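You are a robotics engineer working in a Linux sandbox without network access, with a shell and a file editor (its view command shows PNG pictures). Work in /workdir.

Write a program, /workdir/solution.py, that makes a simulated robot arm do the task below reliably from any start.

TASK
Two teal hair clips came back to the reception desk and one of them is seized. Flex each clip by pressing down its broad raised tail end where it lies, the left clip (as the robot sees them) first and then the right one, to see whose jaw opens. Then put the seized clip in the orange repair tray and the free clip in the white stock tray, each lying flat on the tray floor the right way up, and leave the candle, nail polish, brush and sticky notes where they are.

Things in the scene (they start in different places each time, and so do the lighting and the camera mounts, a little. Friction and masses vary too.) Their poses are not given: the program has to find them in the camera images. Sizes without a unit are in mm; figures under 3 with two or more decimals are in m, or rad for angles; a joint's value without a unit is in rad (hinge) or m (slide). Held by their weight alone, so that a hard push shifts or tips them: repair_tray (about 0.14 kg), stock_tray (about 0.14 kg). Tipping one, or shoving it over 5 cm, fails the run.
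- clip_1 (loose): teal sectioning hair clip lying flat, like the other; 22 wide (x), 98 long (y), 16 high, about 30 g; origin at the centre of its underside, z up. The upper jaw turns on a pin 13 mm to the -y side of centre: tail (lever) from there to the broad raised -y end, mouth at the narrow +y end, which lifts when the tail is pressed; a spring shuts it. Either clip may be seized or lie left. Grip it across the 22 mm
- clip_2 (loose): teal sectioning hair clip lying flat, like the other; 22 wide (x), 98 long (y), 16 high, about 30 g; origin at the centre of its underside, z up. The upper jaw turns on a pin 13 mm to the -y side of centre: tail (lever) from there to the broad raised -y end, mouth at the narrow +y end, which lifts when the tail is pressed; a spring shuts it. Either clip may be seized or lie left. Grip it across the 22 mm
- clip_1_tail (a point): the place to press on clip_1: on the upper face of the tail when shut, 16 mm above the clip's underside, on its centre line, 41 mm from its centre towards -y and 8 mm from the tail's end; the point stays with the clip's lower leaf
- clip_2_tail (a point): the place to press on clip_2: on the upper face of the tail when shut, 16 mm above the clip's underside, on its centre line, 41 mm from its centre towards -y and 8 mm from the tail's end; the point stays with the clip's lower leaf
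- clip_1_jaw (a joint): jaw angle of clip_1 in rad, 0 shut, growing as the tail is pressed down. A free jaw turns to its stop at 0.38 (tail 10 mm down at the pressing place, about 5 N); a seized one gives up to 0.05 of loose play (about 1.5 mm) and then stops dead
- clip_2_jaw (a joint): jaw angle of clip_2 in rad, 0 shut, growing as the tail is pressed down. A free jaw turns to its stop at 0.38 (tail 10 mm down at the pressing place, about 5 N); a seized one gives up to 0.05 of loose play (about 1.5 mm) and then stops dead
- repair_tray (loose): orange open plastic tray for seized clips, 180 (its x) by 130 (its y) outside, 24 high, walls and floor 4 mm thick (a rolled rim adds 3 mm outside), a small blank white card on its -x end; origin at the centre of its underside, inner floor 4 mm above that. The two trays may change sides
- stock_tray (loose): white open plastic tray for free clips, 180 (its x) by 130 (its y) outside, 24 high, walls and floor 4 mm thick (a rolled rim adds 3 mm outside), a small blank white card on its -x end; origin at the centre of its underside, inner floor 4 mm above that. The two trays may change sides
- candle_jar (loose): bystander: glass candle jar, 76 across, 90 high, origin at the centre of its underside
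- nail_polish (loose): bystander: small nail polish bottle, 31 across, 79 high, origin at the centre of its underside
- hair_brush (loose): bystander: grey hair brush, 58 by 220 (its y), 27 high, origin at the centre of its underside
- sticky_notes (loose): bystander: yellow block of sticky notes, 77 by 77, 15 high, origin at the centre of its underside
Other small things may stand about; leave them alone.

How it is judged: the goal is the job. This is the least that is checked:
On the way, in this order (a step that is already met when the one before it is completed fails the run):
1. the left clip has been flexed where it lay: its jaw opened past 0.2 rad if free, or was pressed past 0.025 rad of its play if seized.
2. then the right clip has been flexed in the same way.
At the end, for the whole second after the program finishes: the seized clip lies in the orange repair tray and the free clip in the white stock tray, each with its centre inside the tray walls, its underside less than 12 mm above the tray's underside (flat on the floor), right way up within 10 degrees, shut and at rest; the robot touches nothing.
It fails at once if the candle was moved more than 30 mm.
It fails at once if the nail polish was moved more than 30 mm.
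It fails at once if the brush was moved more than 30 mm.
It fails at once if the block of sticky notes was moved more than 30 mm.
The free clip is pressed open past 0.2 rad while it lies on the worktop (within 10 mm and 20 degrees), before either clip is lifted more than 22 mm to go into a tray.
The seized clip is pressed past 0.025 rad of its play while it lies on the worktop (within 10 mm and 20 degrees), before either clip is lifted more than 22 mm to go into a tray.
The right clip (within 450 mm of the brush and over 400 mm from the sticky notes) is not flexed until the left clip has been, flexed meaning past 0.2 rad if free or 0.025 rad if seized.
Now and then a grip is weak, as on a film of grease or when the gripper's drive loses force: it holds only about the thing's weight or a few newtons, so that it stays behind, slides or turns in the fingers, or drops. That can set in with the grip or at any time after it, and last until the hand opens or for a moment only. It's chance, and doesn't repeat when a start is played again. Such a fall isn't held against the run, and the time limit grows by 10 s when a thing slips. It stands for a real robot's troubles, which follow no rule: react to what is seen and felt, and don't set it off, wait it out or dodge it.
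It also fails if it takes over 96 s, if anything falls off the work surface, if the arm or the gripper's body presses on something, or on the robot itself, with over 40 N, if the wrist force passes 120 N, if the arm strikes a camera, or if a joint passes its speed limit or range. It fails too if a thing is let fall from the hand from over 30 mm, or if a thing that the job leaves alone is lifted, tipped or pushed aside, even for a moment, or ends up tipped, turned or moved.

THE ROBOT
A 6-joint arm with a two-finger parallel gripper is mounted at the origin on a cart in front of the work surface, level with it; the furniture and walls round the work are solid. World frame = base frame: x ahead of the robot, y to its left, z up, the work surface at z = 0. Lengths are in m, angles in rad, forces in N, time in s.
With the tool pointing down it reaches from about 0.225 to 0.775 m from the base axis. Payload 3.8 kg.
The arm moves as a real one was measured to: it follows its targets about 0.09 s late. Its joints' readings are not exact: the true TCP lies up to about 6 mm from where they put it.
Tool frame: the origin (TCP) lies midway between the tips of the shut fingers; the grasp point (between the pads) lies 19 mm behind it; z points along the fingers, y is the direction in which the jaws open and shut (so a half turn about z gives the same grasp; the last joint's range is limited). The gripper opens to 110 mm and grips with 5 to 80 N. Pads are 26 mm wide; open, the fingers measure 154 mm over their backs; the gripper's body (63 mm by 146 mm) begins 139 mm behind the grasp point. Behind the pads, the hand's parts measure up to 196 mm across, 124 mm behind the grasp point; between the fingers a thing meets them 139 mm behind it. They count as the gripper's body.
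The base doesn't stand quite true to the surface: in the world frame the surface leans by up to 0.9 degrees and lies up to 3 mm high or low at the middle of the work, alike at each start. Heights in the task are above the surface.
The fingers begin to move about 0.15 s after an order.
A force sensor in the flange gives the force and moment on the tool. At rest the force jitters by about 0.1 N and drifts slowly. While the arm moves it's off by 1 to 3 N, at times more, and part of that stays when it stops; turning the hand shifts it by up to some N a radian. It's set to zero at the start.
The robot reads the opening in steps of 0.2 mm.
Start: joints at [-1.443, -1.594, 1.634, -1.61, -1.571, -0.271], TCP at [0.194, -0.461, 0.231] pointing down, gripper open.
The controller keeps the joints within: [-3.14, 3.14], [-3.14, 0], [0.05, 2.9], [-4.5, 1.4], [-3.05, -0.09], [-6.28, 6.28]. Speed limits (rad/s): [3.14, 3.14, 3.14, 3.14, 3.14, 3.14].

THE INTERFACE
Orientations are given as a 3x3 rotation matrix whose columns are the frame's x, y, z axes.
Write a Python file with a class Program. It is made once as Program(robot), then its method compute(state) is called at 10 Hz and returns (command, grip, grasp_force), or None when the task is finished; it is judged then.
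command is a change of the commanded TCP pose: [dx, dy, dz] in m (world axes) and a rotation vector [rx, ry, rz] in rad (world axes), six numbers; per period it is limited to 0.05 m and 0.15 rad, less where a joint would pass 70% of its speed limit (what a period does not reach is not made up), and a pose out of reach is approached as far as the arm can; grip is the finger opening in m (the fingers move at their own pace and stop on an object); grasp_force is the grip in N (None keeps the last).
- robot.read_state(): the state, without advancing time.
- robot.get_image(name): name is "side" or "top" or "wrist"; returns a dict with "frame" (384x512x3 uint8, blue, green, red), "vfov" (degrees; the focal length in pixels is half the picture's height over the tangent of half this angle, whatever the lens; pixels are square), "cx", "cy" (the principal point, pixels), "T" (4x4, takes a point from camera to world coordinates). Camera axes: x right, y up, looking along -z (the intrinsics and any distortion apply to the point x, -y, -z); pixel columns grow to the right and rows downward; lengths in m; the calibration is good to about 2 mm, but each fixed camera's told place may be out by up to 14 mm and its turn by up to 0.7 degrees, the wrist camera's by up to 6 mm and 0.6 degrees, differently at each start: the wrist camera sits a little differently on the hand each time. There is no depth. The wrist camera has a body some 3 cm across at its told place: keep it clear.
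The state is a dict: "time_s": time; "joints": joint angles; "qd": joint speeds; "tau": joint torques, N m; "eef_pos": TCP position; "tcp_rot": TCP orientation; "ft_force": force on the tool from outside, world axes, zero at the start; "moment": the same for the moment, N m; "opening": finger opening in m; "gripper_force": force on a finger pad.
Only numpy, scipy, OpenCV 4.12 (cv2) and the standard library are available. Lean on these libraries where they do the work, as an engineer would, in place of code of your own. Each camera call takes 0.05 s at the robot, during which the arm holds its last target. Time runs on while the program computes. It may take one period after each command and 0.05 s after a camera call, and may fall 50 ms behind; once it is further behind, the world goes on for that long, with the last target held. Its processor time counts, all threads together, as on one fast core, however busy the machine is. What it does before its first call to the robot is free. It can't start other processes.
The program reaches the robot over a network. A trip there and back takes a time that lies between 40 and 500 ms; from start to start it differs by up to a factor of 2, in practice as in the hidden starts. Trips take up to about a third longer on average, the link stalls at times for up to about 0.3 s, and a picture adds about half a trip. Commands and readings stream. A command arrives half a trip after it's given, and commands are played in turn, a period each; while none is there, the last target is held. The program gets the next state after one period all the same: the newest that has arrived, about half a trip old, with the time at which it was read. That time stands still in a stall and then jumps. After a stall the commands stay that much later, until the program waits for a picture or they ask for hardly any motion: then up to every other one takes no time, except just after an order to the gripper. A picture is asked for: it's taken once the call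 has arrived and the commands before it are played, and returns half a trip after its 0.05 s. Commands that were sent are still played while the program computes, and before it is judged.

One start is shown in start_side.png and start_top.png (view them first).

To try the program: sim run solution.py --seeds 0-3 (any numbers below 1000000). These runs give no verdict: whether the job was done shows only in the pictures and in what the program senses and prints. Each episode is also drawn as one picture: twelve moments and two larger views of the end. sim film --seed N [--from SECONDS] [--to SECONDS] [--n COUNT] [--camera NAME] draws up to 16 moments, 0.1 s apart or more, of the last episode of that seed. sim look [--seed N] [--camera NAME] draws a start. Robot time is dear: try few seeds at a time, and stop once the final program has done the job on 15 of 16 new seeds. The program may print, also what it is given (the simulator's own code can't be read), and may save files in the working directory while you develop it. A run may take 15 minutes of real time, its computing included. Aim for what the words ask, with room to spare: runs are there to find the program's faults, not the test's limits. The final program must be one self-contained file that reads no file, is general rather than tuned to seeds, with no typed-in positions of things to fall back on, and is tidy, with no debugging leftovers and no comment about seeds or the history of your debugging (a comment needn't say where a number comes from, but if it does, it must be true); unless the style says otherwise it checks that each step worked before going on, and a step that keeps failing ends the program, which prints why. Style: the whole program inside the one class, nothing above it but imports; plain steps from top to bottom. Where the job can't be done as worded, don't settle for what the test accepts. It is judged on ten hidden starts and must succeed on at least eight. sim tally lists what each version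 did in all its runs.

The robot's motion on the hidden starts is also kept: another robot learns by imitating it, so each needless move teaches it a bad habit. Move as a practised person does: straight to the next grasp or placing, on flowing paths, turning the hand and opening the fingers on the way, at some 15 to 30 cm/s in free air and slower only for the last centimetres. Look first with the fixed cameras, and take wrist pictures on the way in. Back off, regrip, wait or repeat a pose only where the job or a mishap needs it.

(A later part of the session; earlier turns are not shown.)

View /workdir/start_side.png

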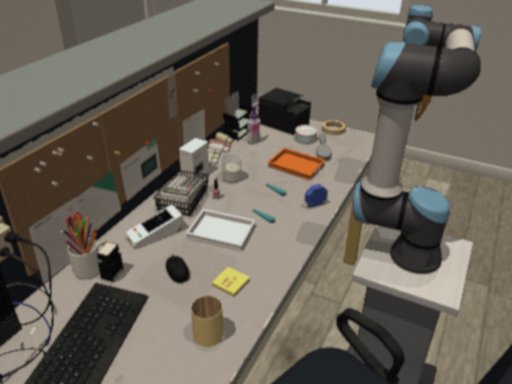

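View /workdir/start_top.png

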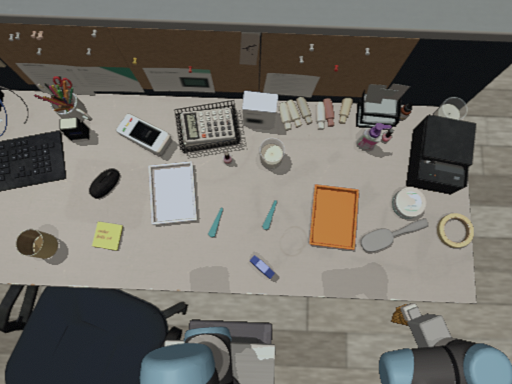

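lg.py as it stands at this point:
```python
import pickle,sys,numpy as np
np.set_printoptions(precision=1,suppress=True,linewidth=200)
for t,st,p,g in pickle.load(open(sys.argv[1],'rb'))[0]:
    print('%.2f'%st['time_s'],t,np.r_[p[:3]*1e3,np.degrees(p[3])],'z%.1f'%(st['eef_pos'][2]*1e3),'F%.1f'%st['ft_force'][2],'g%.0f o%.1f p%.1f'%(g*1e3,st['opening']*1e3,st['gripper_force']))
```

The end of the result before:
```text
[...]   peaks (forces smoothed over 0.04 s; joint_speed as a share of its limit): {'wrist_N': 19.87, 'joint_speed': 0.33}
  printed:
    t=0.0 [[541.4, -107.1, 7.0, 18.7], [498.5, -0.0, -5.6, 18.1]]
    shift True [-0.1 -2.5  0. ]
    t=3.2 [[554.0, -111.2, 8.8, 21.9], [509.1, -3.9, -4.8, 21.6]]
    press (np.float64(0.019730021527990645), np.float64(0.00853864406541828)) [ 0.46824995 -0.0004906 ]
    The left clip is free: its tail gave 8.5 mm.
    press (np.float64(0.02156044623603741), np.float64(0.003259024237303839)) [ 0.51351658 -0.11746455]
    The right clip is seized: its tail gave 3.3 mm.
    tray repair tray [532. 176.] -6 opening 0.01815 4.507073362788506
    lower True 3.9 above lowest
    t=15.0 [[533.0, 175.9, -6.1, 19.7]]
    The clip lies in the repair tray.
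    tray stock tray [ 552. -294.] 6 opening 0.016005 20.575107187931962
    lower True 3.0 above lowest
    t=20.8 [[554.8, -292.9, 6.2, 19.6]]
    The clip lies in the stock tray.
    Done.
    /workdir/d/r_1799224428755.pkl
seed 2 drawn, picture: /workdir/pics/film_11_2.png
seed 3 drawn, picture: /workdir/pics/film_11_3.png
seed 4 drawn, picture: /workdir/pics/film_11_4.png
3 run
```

```bash
cd /workdir; python3 lg.py d/r_1799224428755.pkl
```

View /workdir/pics/film_11_4.png

```text
0.00 locate_both/look/arc/glide [ 195.8 -458.4  230.5  -66.6] z231.1 F0.0 g0 o110.5 p0.0
0.62 locate_both/look/arc/glide [ 200.7 -451.5  228.7  -65. ] z231.1 F-0.2 g0 o110.5 p0.0
0.72 locate_both/look/arc/glide [ 208.9 -440.   225.7  -62.4] z231.1 F-0.1 g0 o110.5 p0.0
0.78 locate_both/look/arc/glide [ 220.3 -424.   221.5  -58.7] z231.0 F0.1 g0 o110.5 p0.0
0.93 locate_both/look/arc/glide [ 233.5 -405.4  216.6  -54.4] z229.6 F-0.0 g0 o93.6 p0.0
1.02 locate_both/look/arc/glide [ 246.7 -386.9  211.8  -50.2] z227.3 F0.3 g0 o54.8 p0.0
1.12 locate_both/look/arc/glide [ 259.8 -368.3  206.9  -45.9] z223.8 F-0.3 g0 o14.2 p0.0
1.21 locate_both/look/arc/glide [ 273.  -349.7  202.1  -41.6] z220.8 F0.2 g0 o2.5 p0.0
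1.27 locate_both/look/arc/glide [ 286.2 -331.2  197.2  -37.4] z217.9 F0.1 g0 o0.7 p0.0
1.38 locate_both/look/arc/glide [ 299.4 -312.6  192.4  -33.1] z213.5 F-1.1 g0 o0.5 p0.0
1.52 locate_both/look/arc/glide [ 312.6 -294.1  187.5  -28.8] z207.7 F-0.8 g0 o0.5 p0.0
1.60 locate_both/look/arc/glide [ 325.7 -275.5  182.7  -24.6] z204.1 F0.2 g0 o0.5 p0.0
1.71 locate_both/look/arc/glide [ 338.9 -257.   177.8  -20.3] z198.9 F-0.1 g0 o0.5 p0.0
1.82 locate_both/look/arc/glide [ 352.1 -238.4  173.   -16. ] z193.6 F0.0 g0 o0.5 p0.0
1.88 locate_both/look/arc/glide [ 365.3 -219.9  168.1  -11.8] z190.4 F0.5 g0 o0.5 p0.0
2.02 locate_both/look/arc/glide [ 378.5 -201.3  163.3   -7.5] z183.5 F0.4 g0 o0.5 p0.0
2.11 locate_both/look/arc/glide [ 391.6 -182.8  158.4   -3.2] z179.5 F0.4 g0 o0.5 p0.0
2.22 locate_both/look/arc/glide [ 404.8 -164.2  153.6    1.1] z174.2 F0.3 g0 o0.5 p0.0
2.32 locate_both/look/arc/glide [ 418.  -145.6  148.7    5.3] z169.3 F0.4 g0 o0.5 p0.0
2.37 locate_both/look/arc/glide [ 431.1 -127.2  143.9    9.6] z167.0 F-0.1 g0 o0.5 p0.0
2.51 locate_both/look/arc/glide [ 442.6 -111.   139.7   13.3] z160.1 F-0.2 g0 o0.5 p0.0
2.61 locate_both/look/arc/glide [452.  -97.7 136.2  16.3] z155.2 F0.7 g0 o0.5 p0.0
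2.72 locate_both/look/arc/glide [459.4 -87.4 133.5  18.7] z150.0 F-0.1 g0 o0.5 p0.0
2.79 locate_both/look/arc/glide [464.6 -80.  131.6  20.4] z146.4 F-0.1 g0 o0.5 p0.0
2.90 locate_both/look/arc/glide [467.8 -75.5 130.4  21.4] z141.5 F0.8 g0 o0.5 p0.0
2.98 locate_both/look/arc/glide [468.9 -74.  130.   21.8] z138.3 F-0.4 g0 o0.5 p0.0
3.12 locate_both/look [468.9 -74.  130.   21.8] z134.2 F0.4 g0 o0.5 p0.0
3.22 flex/arc/glide [468.9 -72.4 128.3  21.2] z132.1 F0.4 g0 o0.5 p0.0
3.68 flex/arc/glide [468.8 -67.5 123.1  19.4] z130.0 F-0.0 g0 o0.5 p0.0
3.79 flex/arc/glide [468.8 -59.4 114.3  16.5] z130.0 F-0.0 g0 o0.5 p0.0
3.89 flex/arc/glide [468.7 -48.2 101.8  12.5] z129.8 F0.2 g0 o0.5 p0.0
3.97 flex/arc/glide [468.5 -34.9  86.5   7.7] z128.7 F0.5 g0 o0.5 p0.0
3.97 flex/arc/glide [468.4 -23.1  71.9   3.4] z128.7 F0.5 g0 o0.5 p0.0
4.19 flex/arc/glide [468.4 -13.6  59.1  -0.1] z116.0 F-1.7 g0 o0.5 p0.0
4.30 flex/arc/glide [468.3  -7.2  49.1  -2.4] z114.3 F0.5 g0 o0.5 p0.0
4.38 flex/arc/glide [468.3  -3.3  41.5  -3.8] z109.4 F1.1 g0 o0.5 p0.0
4.49 flex/arc/glide [468.3  -1.4  35.5  -4.5] z95.3 F-0.3 g0 o0.5 p0.0
4.58 flex/arc/glide [468.3  -0.6  31.1  -4.7] z81.7 F-0.8 g0 o0.5 p0.0
4.69 flex/arc/glide [468.3  -0.5  27.9  -4.8] z66.6 F0.1 g0 o0.5 p0.0
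4.74 flex/arc/glide [468.2  -0.5  26.   -4.8] z60.5 F0.1 g0 o0.5 p0.0
4.88 flex/press/press [468.2  -0.5  24.8  -4.8] z46.7 F0.4 g0 o0.5 p0.0
4.97 flex/press/press [468.2  -0.5  23.6  -4.8] z40.6 F-0.1 g0 o0.5 p0.0
5.09 flex/press/press [468.2  -0.5  23.   -4.8] z33.7 F0.1 g0 o0.5 p0.0
5.20 flex/press/press [468.2  -0.5  23.   -4.8] z29.5 F0.1 g0 o0.5 p0.0
5.27 flex/press/press [468.2  -0.5  23.   -4.8] z27.7 F0.5 g0 o0.5 p0.0
5.37 flex/press/press [468.2  -0.5  22.9  -4.8] z25.9 F0.1 g0 o0.5 p0.0
5.49 flex/press/press [468.2  -0.5  21.7  -4.8] z24.3 F0.4 g0 o0.5 p0.0
5.58 flex/press/press [468.2  -0.5  20.5  -4.8] z23.5 F0.1 g0 o0.5 p0.0
5.70 flex/press/press [468.2  -0.5  20.   -4.8] z23.0 F0.2 g0 o0.5 p0.0
5.79 flex/press/press [468.2  -0.5  20.   -4.8] z23.0 F0.2 g0 o0.5 p0.0
5.89 flex/press/press [468.2  -0.5  19.3  -4.8] z22.3 F0.1 g0 o0.5 p0.0
5.98 flex/press/press [468.2  -0.5  18.3  -4.8] z21.3 F0.3 g0 o0.5 p0.0
6.09 flex/press/press [468.2  -0.5  17.3  -4.8] z20.3 F-0.1 g0 o0.5 p0.0
6.19 flex/press/press [468.2  -0.5  17.   -4.8] z20.0 F-0.0 g0 o0.5 p0.0
6.28 flex/press/press [468.2  -0.5  16.7  -4.8] z19.7 F0.4 g0 o0.5 p0.0
6.39 flex/press/press [468.2  -0.5  16.7  -4.8] z18.9 F1.0 g0 o0.5 p0.2
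6.47 flex/press/press [468.2  -0.5  16.3  -4.8] z18.1 F1.0 g0 o0.5 p0.4
6.59 flex/press/press [468.2  -0.5  15.5  -4.8] z17.3 F1.5 g0 o0.5 p0.5
6.68 flex/press/press [468.2  -0.5  15.2  -4.8] z17.0 F1.5 g0 o0.5 p0.5
6.80 flex/press/press [468.2  -0.5  15.   -4.8] z16.8 F1.6 g0 o0.5 p0.5
6.90 flex/press/press [468.2  -0.5  13.   -4.8] z16.5 F1.7 g0 o0.5 p0.6
6.98 flex/press/press [468.2  -0.5  11.1  -4.8] z16.1 F2.1 g0 o0.5 p0.9
7.04 flex/press/press [468.2  -0.5  10.7  -4.8] z15.7 F2.4 g0 o0.5 p1.0
7.16 flex/press/press [468.2  -0.5  10.3  -4.8] z15.3 F2.4 g0 o0.5 p1.0
7.29 flex/press/press [468.2  -0.5   9.7  -4.8] z14.2 F4.1 g0 o0.5 p1.7
7.37 flex/press/press [468.2  -0.5   9.7  -4.8] z12.8 F4.8 g0 o0.5 p2.3
7.49 flex/arc/glide [468.3  -0.5  13.7  -4.8] z11.2 F4.5 g0 o0.5 p2.4
7.58 flex/arc/glide [468.6  -1.5  24.   -4.7] z10.7 F4.4 g0 o0.5 p2.4
7.68 flex/arc/glide [471.8  -9.7  37.8  -3.7] z10.3 F4.6 g0 o0.5 p2.5
7.79 flex/arc/glide [479.  -28.3  47.   -1.6] z10.0 F4.5 g0 o0.5 p2.5
7.90 flex/arc/glide [488.  -51.5  51.    1.1] z12.0 F0.2 g0 o0.5 p0.6
7.97 flex/arc/glide [496.5 -73.5  51.3   3.7] z16.8 F-1.6 g0 o0.5 p0.0
8.08 flex/arc/glide [503.5 -91.7  49.1   5.8] z28.7 F-1.1 g0 o0.5 p0.0
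8.17 flex/arc/glide [ 508.5 -104.6   45.2    7.3] z38.9 F0.3 g0 o0.5 p0.0
8.26 flex/arc/glide [ 511.6 -112.6   40.2    8.2] z46.8 F1.2 g0 o0.5 p0.0
8.38 flex/arc/glide [ 513.1 -116.3   34.6    8.6] z51.1 F0.1 g0 o0.5 p0.0
8.50 flex/arc/glide [ 513.5 -117.3   30.     8.7] z50.2 F0.1 g0 o0.5 p0.0
8.59 flex/arc/glide [ 513.5 -117.5   26.7    8.8] z47.5 F-0.3 g0 o0.5 p0.0
8.70 flex/arc/glide [ 513.5 -117.5   24.7    8.8] z42.7 F0.2 g0 o0.5 p0.0
8.79 flex/press/press [ 513.5 -117.5   23.5    8.8] z37.8 F0.3 g0 o0.5 p0.0
8.90 flex/press/press [ 513.5 -117.5   22.3    8.8] z32.3 F0.5 g0 o0.5 p0.0
9.00 flex/press/press [ 513.5 -117.5   21.7    8.8] z28.4 F-0.3 g0 o0.5 p0.0
9.09 flex/press/press [ 513.5 -117.5   21.7    8.8] z25.9 F0.6 g0 o0.5 p0.0
9.18 flex/press/press [ 513.5 -117.5   21.4    8.8] z24.4 F0.7 g0 o0.5 p0.0
9.28 flex/press/press [ 513.5 -117.5   20.2    8.8] z23.2 F0.4 g0 o0.5 p0.0
9.35 flex/press/press [ 513.5 -117.5   19.4    8.8] z22.4 F0.5 g0 o0.5 p0.0
9.50 flex/press/press [ 513.5 -117.5   18.8    8.8] z21.8 F0.6 g0 o0.5 p0.0
9.59 flex/press/press [ 513.5 -117.5   18.6    8.8] z21.6 F0.6 g0 o0.5 p0.0
9.69 flex/press/press [ 513.5 -117.5   18.6    8.8] z20.9 F1.1 g0 o0.5 p0.2
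9.79 flex/press/press [ 513.5 -117.5   18.1    8.8] z19.9 F1.2 g0 o0.5 p0.4
9.87 flex/press/press [ 513.5 -117.5   17.6    8.8] z19.4 F1.5 g0 o0.5 p0.5
9.94 flex/press/press [ 513.5 -117.5   17.1    8.8] z18.9 F3.3 g0 o0.5 p1.4
10.08 flex/press/press [ 513.5 -117.5   17.     8.8] z18.8 F4.4 g0 o0.5 p2.1
10.18 flex/press/press [ 513.5 -117.5   16.9    8.8] z18.7 F5.8 g0 o0.5 p2.6
10.29 put_away/pick/arc/glide [ 513.5 -117.5   20.3    8.8] z18.3 F9.4 g0 o0.5 p4.3
10.39 put_away/pick/arc/glide [ 514.  -117.4   29.3    8.8] z18.0 F12.6 g38 o0.5 p6.0
10.48 put_away/pick/arc/glide [ 520.  -116.5   42.4    8.8] z17.8 F14.7 g38 o0.5 p7.0
10.59 put_away/pick/arc/glide [ 535.8 -114.    42.6    8.8] z17.7 F15.2 g38 o0.5 p7.3
10.68 put_away/pick/arc/glide [ 542.2 -113.1   32.     8.8] z18.8 F4.3 g38 o0.5 p2.0
10.79 put_away/pick/arc/glide [ 543.7 -112.8   23.4    8.8] z24.3 F-1.2 g38 o0.5 p0.0
10.88 put_away/pick/arc/glide [ 544.1 -112.8   17.3    8.8] z33.8 F-0.6 g38 o14.7 p0.0
11.00 put_away/pick/arc/glide [ 544.1 -112.7   13.     8.8] z42.2 F1.8 g38 o35.8 p0.0
11.09 put_away/pick/arc/glide [ 544.2 -112.7   10.     8.8] z38.0 F1.4 g38 o37.6 p0.0
11.20 put_away/pick/arc/glide [ 544.2 -112.7    8.2    8.8] z27.8 F-0.1 g38 o37.9 p0.0
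11.28 put_away/pick [ 544.2 -112.7    8.2    8.8] z21.4 F0.2 g0 o37.9 p0.0
11.34 put_away/pick [ 544.2 -112.7    8.2    8.8] z18.0 F0.1 g0 o37.9 p0.0
11.50 put_away/pick [ 544.2 -112.7    8.2    8.8] z11.5 F-0.2 g0 o37.9 p0.0
11.58 put_away/pick [ 544.2 -112.7    8.2    8.8] z9.4 F-0.1 g0 o37.9 p0.0
11.68 put_away/pick [ 544.2 -112.7    8.2    8.8] z8.2 F-0.1 g0 o37.9 p0.0
11.80 put_away/carry/carry/arc/glide [ 544.2 -112.7   12.3    8.8] z8.2 F1.9 g0 o18.1 p4.5
11.87 put_away/carry/carry/arc/glide [ 544.1 -112.2   22.9    8.7] z8.3 F1.7 g0 o15.7 p21.5
11.98 put_away/carry/carry/arc/glide [ 543.7 -106.8   38.9    8.5] z8.3 F1.7 g0 o15.7 p21.5
12.09 put_away/carry/carry/arc/glide [542.4 -89.7  54.3   7.6] z8.3 F1.6 g0 o15.7 p21.5
12.18 put_away/carry/carry/arc/glide [540.5 -65.1  64.    6.3] z9.8 F-0.6 g0 o15.7 p21.2
12.28 put_away/carry/carry/arc/glide [538.5 -39.2  69.5   5. ] z15.3 F-1.2 g0 o15.7 p21.2
12.38 put_away/carry/carry/arc/glide [536.4 -12.9  72.7   3.7] z28.4 F0.0 g0 o15.7 p21.2
12.49 put_away/carry/carry/arc/glide [534.4  13.5  74.1   2.3] z45.2 F-0.5 g0 o15.7 p21.2
12.59 put_away/carry/carry/arc/glide [532.3  39.9  74.2   1. ] z58.2 F-0.1 g0 o15.7 p21.2
12.69 put_away/carry/carry/arc/glide [530.3  66.3  72.9  -0.4] z66.2 F0.2 g0 o15.7 p21.2
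12.79 put_away/carry/carry/arc/glide [528.2  92.6  70.2  -1.7] z70.8 F0.2 g0 o15.7 p21.2
12.88 put_away/carry/carry/arc/glide [526.2 118.7  65.6  -3. ] z73.1 F-0.1 g0 o15.7 p21.2
13.00 put_away/carry/carry/arc/glide [524.4 142.5  58.7  -4.2] z74.2 F0.3 g0 o15.7 p21.2
13.10 put_away/carry/carry/arc/glide [522.9 161.   49.2  -5.2] z73.6 F-0.2 g0 o15.7 p21.2
13.18 put_away/carry/carry/arc/glide [522.1 171.7  38.2  -5.7] z72.2 F-0.9 g0 o15.7 p21.2
13.28 put_away/carry/carry/arc/glide [521.8 175.7  28.5  -5.9] z68.6 F0.2 g0 o15.7 p21.2
13.37 put_away/carry/carry/arc/glide [521.7 176.8  21.4  -6. ] z64.3 F0.1 g0 o15.7 p21.2
13.47 put_away/carry/carry/arc/glide [521.7 177.   16.5  -6. ] z56.9 F0.4 g0 o15.7 p21.2
13.57 put_away/carry/carry/arc/glide [521.7 177.1  13.2  -6. ] z47.3 F-0.2 g0 o15.7 p21.2
13.68 put_away/carry/carry/arc/glide [521.7 177.1  11.1  -6. ] z35.0 F0.0 g0 o15.7 p21.2
13.79 put_away/carry/carry/lower/lower [521.7 177.1  10.5  -6. ] z25.6 F-0.3 g0 o15.7 p21.2
13.89 put_away/carry/carry/lower/lower [521.7 177.1   9.9  -6. ] z19.4 F-0.2 g0 o15.7 p21.2
13.99 put_away/carry/carry/lower/lower [521.7 177.1   9.3  -6. ] z15.2 F0.0 g0 o15.7 p21.2
14.09 put_away/carry/carry/lower/lower [521.7 177.1   9.3  -6. ] z12.3 F0.1 g0 o15.7 p21.2
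14.19 put_away/carry/carry/lower/lower [521.7 177.1   9.1  -6. ] z10.9 F-0.1 g0 o15.7 p21.2
14.29 put_away/carry/carry/lower/lower [521.7 177.1   8.5  -6. ] z10.2 F-0.4 g0 o15.7 p21.2
14.39 put_away/carry/carry/lower/lower [521.7 177.1   7.9  -6. ] z9.6 F0.0 g0 o15.7 p21.3
14.50 put_away/carry/carry/lower/lower [521.7 177.1   7.5  -6. ] z9.3 F0.5 g0 o15.7 p21.4
14.58 put_away/carry/carry/lower/lower [521.7 177.1   7.4  -6. ] z9.2 F0.6 g0 o15.7 p21.4
14.68 put_away/release [521.7 177.1   7.4  -6. ] z9.0 F5.5 g38 o15.7 p22.0
14.79 put_away/release [521.7 177.1   7.4  -6. ] z8.8 F13.1 g38 o15.7 p23.4
14.89 put_away/release [521.7 177.1   7.4  -6. ] z8.6 F17.4 g38 o15.7 p24.4
14.99 put_away/pick/arc/glide [521.7 177.1  11.5  -6. ] z8.6 F19.2 g38 o15.7 p24.8
15.53 put_away/pick/arc/glide [521.6 176.5  22.1  -6. ] z7.4 F-0.0 g38 o37.9 p0.0
15.62 put_away/pick/arc/glide [521.  171.7  38.3  -6. ] z7.4 F0.1 g38 o37.9 p0.0
15.73 put_away/pick/arc/glide [518.9 154.9  54.2  -5.9] z9.3 F-0.4 g38 o37.9 p0.0
15.83 put_away/pick/arc/glide [515.8 130.   63.7  -5.7] z14.7 F-1.1 g38 o37.9 p0.0
15.93 put_away/pick/arc/glide [512.5 103.6  67.9  -5.5] z26.4 F-1.2 g38 o37.9 p0.0
15.98 put_away/pick/arc/glide [509.1  76.9  68.5  -5.3] z34.2 F-0.9 g38 o37.9 p0.0
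16.12 put_away/pick/arc/glide [505.8  50.3  65.6  -5.1] z53.8 F0.2 g38 o37.9 p0.0
16.22 put_away/pick/arc/glide [502.8  26.2  58.6  -5. ] z62.4 F0.2 g38 o37.9 p0.0
16.32 put_away/pick/arc/glide [500.6   8.7  47.2  -4.9] z66.8 F0.3 g38 o37.9 p0.0
16.43 put_away/pick/arc/glide [499.6   0.3  34.2  -4.8] z68.2 F0.9 g38 o37.9 p0.0
16.52 put_away/pick/arc/glide [499.2  -2.3  24.   -4.8] z66.2 F0.9 g38 o37.9 p0.0
16.63 put_away/pick/arc/glide [499.2  -2.9  16.8  -4.8] z59.4 F1.1 g38 o37.9 p0.0
16.72 put_away/pick/arc/glide [499.1  -3.1  11.9  -4.8] z50.9 F-0.2 g38 o37.9 p0.0
16.83 put_away/pick/arc/glide [499.1  -3.1   8.5  -4.8] z36.6 F0.5 g38 o37.9 p0.0
16.93 put_away/pick/arc/glide [499.1  -3.1   6.4  -4.8] z25.9 F0.4 g38 o37.9 p0.0
17.02 put_away/pick [499.1  -3.1   6.4  -4.8] z18.7 F-0.1 g0 o37.9 p0.0
17.11 put_away/pick [499.1  -3.1   6.4  -4.8] z14.0 F0.0 g0 o37.9 p0.0
17.23 put_away/pick [499.1  -3.1   6.4  -4.8] z9.2 F0.1 g0 o37.9 p0.0
17.33 put_away/pick [499.1  -3.1   6.4  -4.8] z6.9 F-0.1 g0 o37.9 p0.0
17.43 put_away/pick [499.1  -3.1   6.4  -4.8] z6.4 F0.2 g0 o37.5 p0.0
17.52 put_away/carry/carry/arc/glide [499.1  -3.1  10.6  -4.8] z6.4 F2.0 g0 o16.0 p20.6
17.60 put_away/carry/carry/arc/glide [499.2  -3.7  21.3  -4.8] z6.5 F1.3 g0 o16.0 p20.6
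17.72 put_away/carry/carry/arc/glide [500.   -9.1  37.4  -4.6] z6.5 F1.4 g0 o16.0 p20.6
17.77 put_away/carry/carry/arc/glide [502.5 -26.2  53.2  -3.9] z6.5 F1.3 g0 o16.0 p20.6
17.93 put_away/carry/carry/arc/glide [506.1 -50.6  63.5  -3. ] z9.9 F-1.9 g0 o16.0 p20.3
17.98 put_away/carry/carry/arc/glide [509.8 -76.5  69.8  -2.1] z13.7 F-1.5 g0 o16.0 p20.3
18.11 put_away/carry/carry/arc/glide [ 513.7 -102.7   73.7   -1.1] z30.7 F-0.4 g0 o16.0 p20.3
18.23 put_away/carry/carry/arc/glide [ 517.5 -129.2   75.9   -0.1] z49.0 F0.1 g0 o16.0 p20.3
18.32 put_away/carry/carry/arc/glide [ 521.4 -155.7   76.8    0.9] z59.9 F-0.5 g0 o16.0 p20.3
18.41 put_away/carry/carry/arc/glide [ 525.3 -182.3   76.4    1.8] z67.1 F0.9 g0 o16.0 p20.3
18.53 put_away/carry/carry/arc/glide [ 529.1 -208.7   74.5    2.8] z72.9 F-0.1 g0 o16.0 p20.3
18.59 put_away/carry/carry/arc/glide [ 532.9 -235.    70.7    3.8] z74.6 F-1.0 g0 o16.0 p20.3
18.72 put_away/carry/carry/arc/glide [ 536.5 -259.3   64.6    4.7] z76.5 F-0.5 g0 o16.0 p20.3
18.82 put_away/carry/carry/arc/glide [ 539.2 -278.3   55.7    5.4] z76.5 F-1.0 g0 o16.0 p20.3
18.90 put_away/carry/carry/arc/glide [ 540.9 -289.4   44.9    5.8] z75.5 F0.5 g0 o16.0 p20.3
19.02 put_away/carry/carry/arc/glide [ 541.5 -293.6   35.2    5.9] z72.0 F0.2 g0 o16.0 p20.3
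19.12 put_away/carry/carry/arc/glide [ 541.6 -294.7   28.     6. ] z66.0 F-0.1 g0 o16.0 p20.3
19.20 put_away/carry/carry/arc/glide [ 541.7 -295.    23.1    6. ] z60.1 F-0.0 g0 o16.0 p20.3
19.32 put_away/carry/carry/arc/glide [ 541.7 -295.    19.7    6. ] z47.6 F0.3 g0 o16.0 p20.3
19.42 put_away/carry/carry/arc/glide [ 541.7 -295.    17.6    6. ] z38.4 F-1.1 g0 o16.0 p20.3
19.51 put_away/carry/carry/lower/lower [ 541.7 -295.    17.     6. ] z31.0 F-0.4 g0 o16.0 p20.3
19.58 put_away/carry/carry/lower/lower [ 541.7 -295.    16.4    6. ] z26.4 F-0.3 g0 o16.0 p20.3
19.73 put_away/carry/carry/lower/lower [ 541.7 -295.    15.8    6. ] z20.6 F-0.4 g0 o16.0 p20.3
19.82 put_away/carry/carry/lower/lower [ 541.7 -295.    15.8    6. ] z18.3 F-0.3 g0 o16.0 p20.3
19.92 put_away/carry/carry/lower/lower [ 541.7 -295.    15.4    6. ] z17.2 F0.3 g0 o16.0 p20.3
20.02 put_away/carry/carry/lower/lower [ 541.7 -295.    14.8    6. ] z16.6 F-0.3 g0 o16.0 p20.3
20.09 put_away/carry/carry/lower/lower [ 541.7 -295.    14.3    6. ] z16.1 F-0.2 g0 o16.0 p20.3
20.23 put_away/carry/carry/lower/lower [ 541.7 -295.    14.     6. ] z15.8 F0.2 g0 o16.0 p20.3
20.32 put_away/carry/carry/lower/lower [ 541.7 -295.    13.7    6. ] z15.5 F-0.1 g0 o16.0 p20.3
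20.43 put_away/carry/carry/lower/lower [ 541.7 -295.    13.1    6. ] z14.9 F-0.1 g0 o16.0 p20.4
20.50 put_away/release [ 541.7 -295.    13.1    6. ] z14.7 F4.1 g38 o16.0 p20.9
20.63 put_away/release [ 541.7 -295.    13.1    6. ] z14.5 F8.2 g38 o16.0 p21.7
20.73 put_away/release [ 541.7 -295.    13.1    6. ] z14.4 F10.8 g38 o16.0 p22.2
20.81 glide [ 541.7 -295.    16.6    6. ] z14.2 F15.0 g38 o16.0 p23.2
21.32 glide [ 541.7 -295.    26.3    6. ] z13.1 F0.6 g38 o37.9 p0.0
21.42 glide [ 541.7 -295.    42.     6. ] z13.1 F0.4 g38 o37.9 p0.0
21.50 glide [ 541.7 -295.    60.1    6. ] z13.2 F-0.3 g38 o37.9 p0.0
21.57 glide [ 541.7 -295.    74.2    6. ] z15.0 F-0.2 g38 o37.9 p0.0
21.71 glide [ 541.7 -295.    84.4    6. ] z25.1 F-1.3 g38 o37.9 p0.0
21.82 glide [ 541.7 -295.    90.7    6. ] z40.9 F-1.1 g38 o37.9 p0.0
21.91 glide [ 541.7 -295.    93.1    6. ] z56.7 F0.6 g38 o37.9 p0.0
21.98  [ 541.7 -295.    93.1    6. ] z68.2 F1.4 g38 o37.9 p0.0
```

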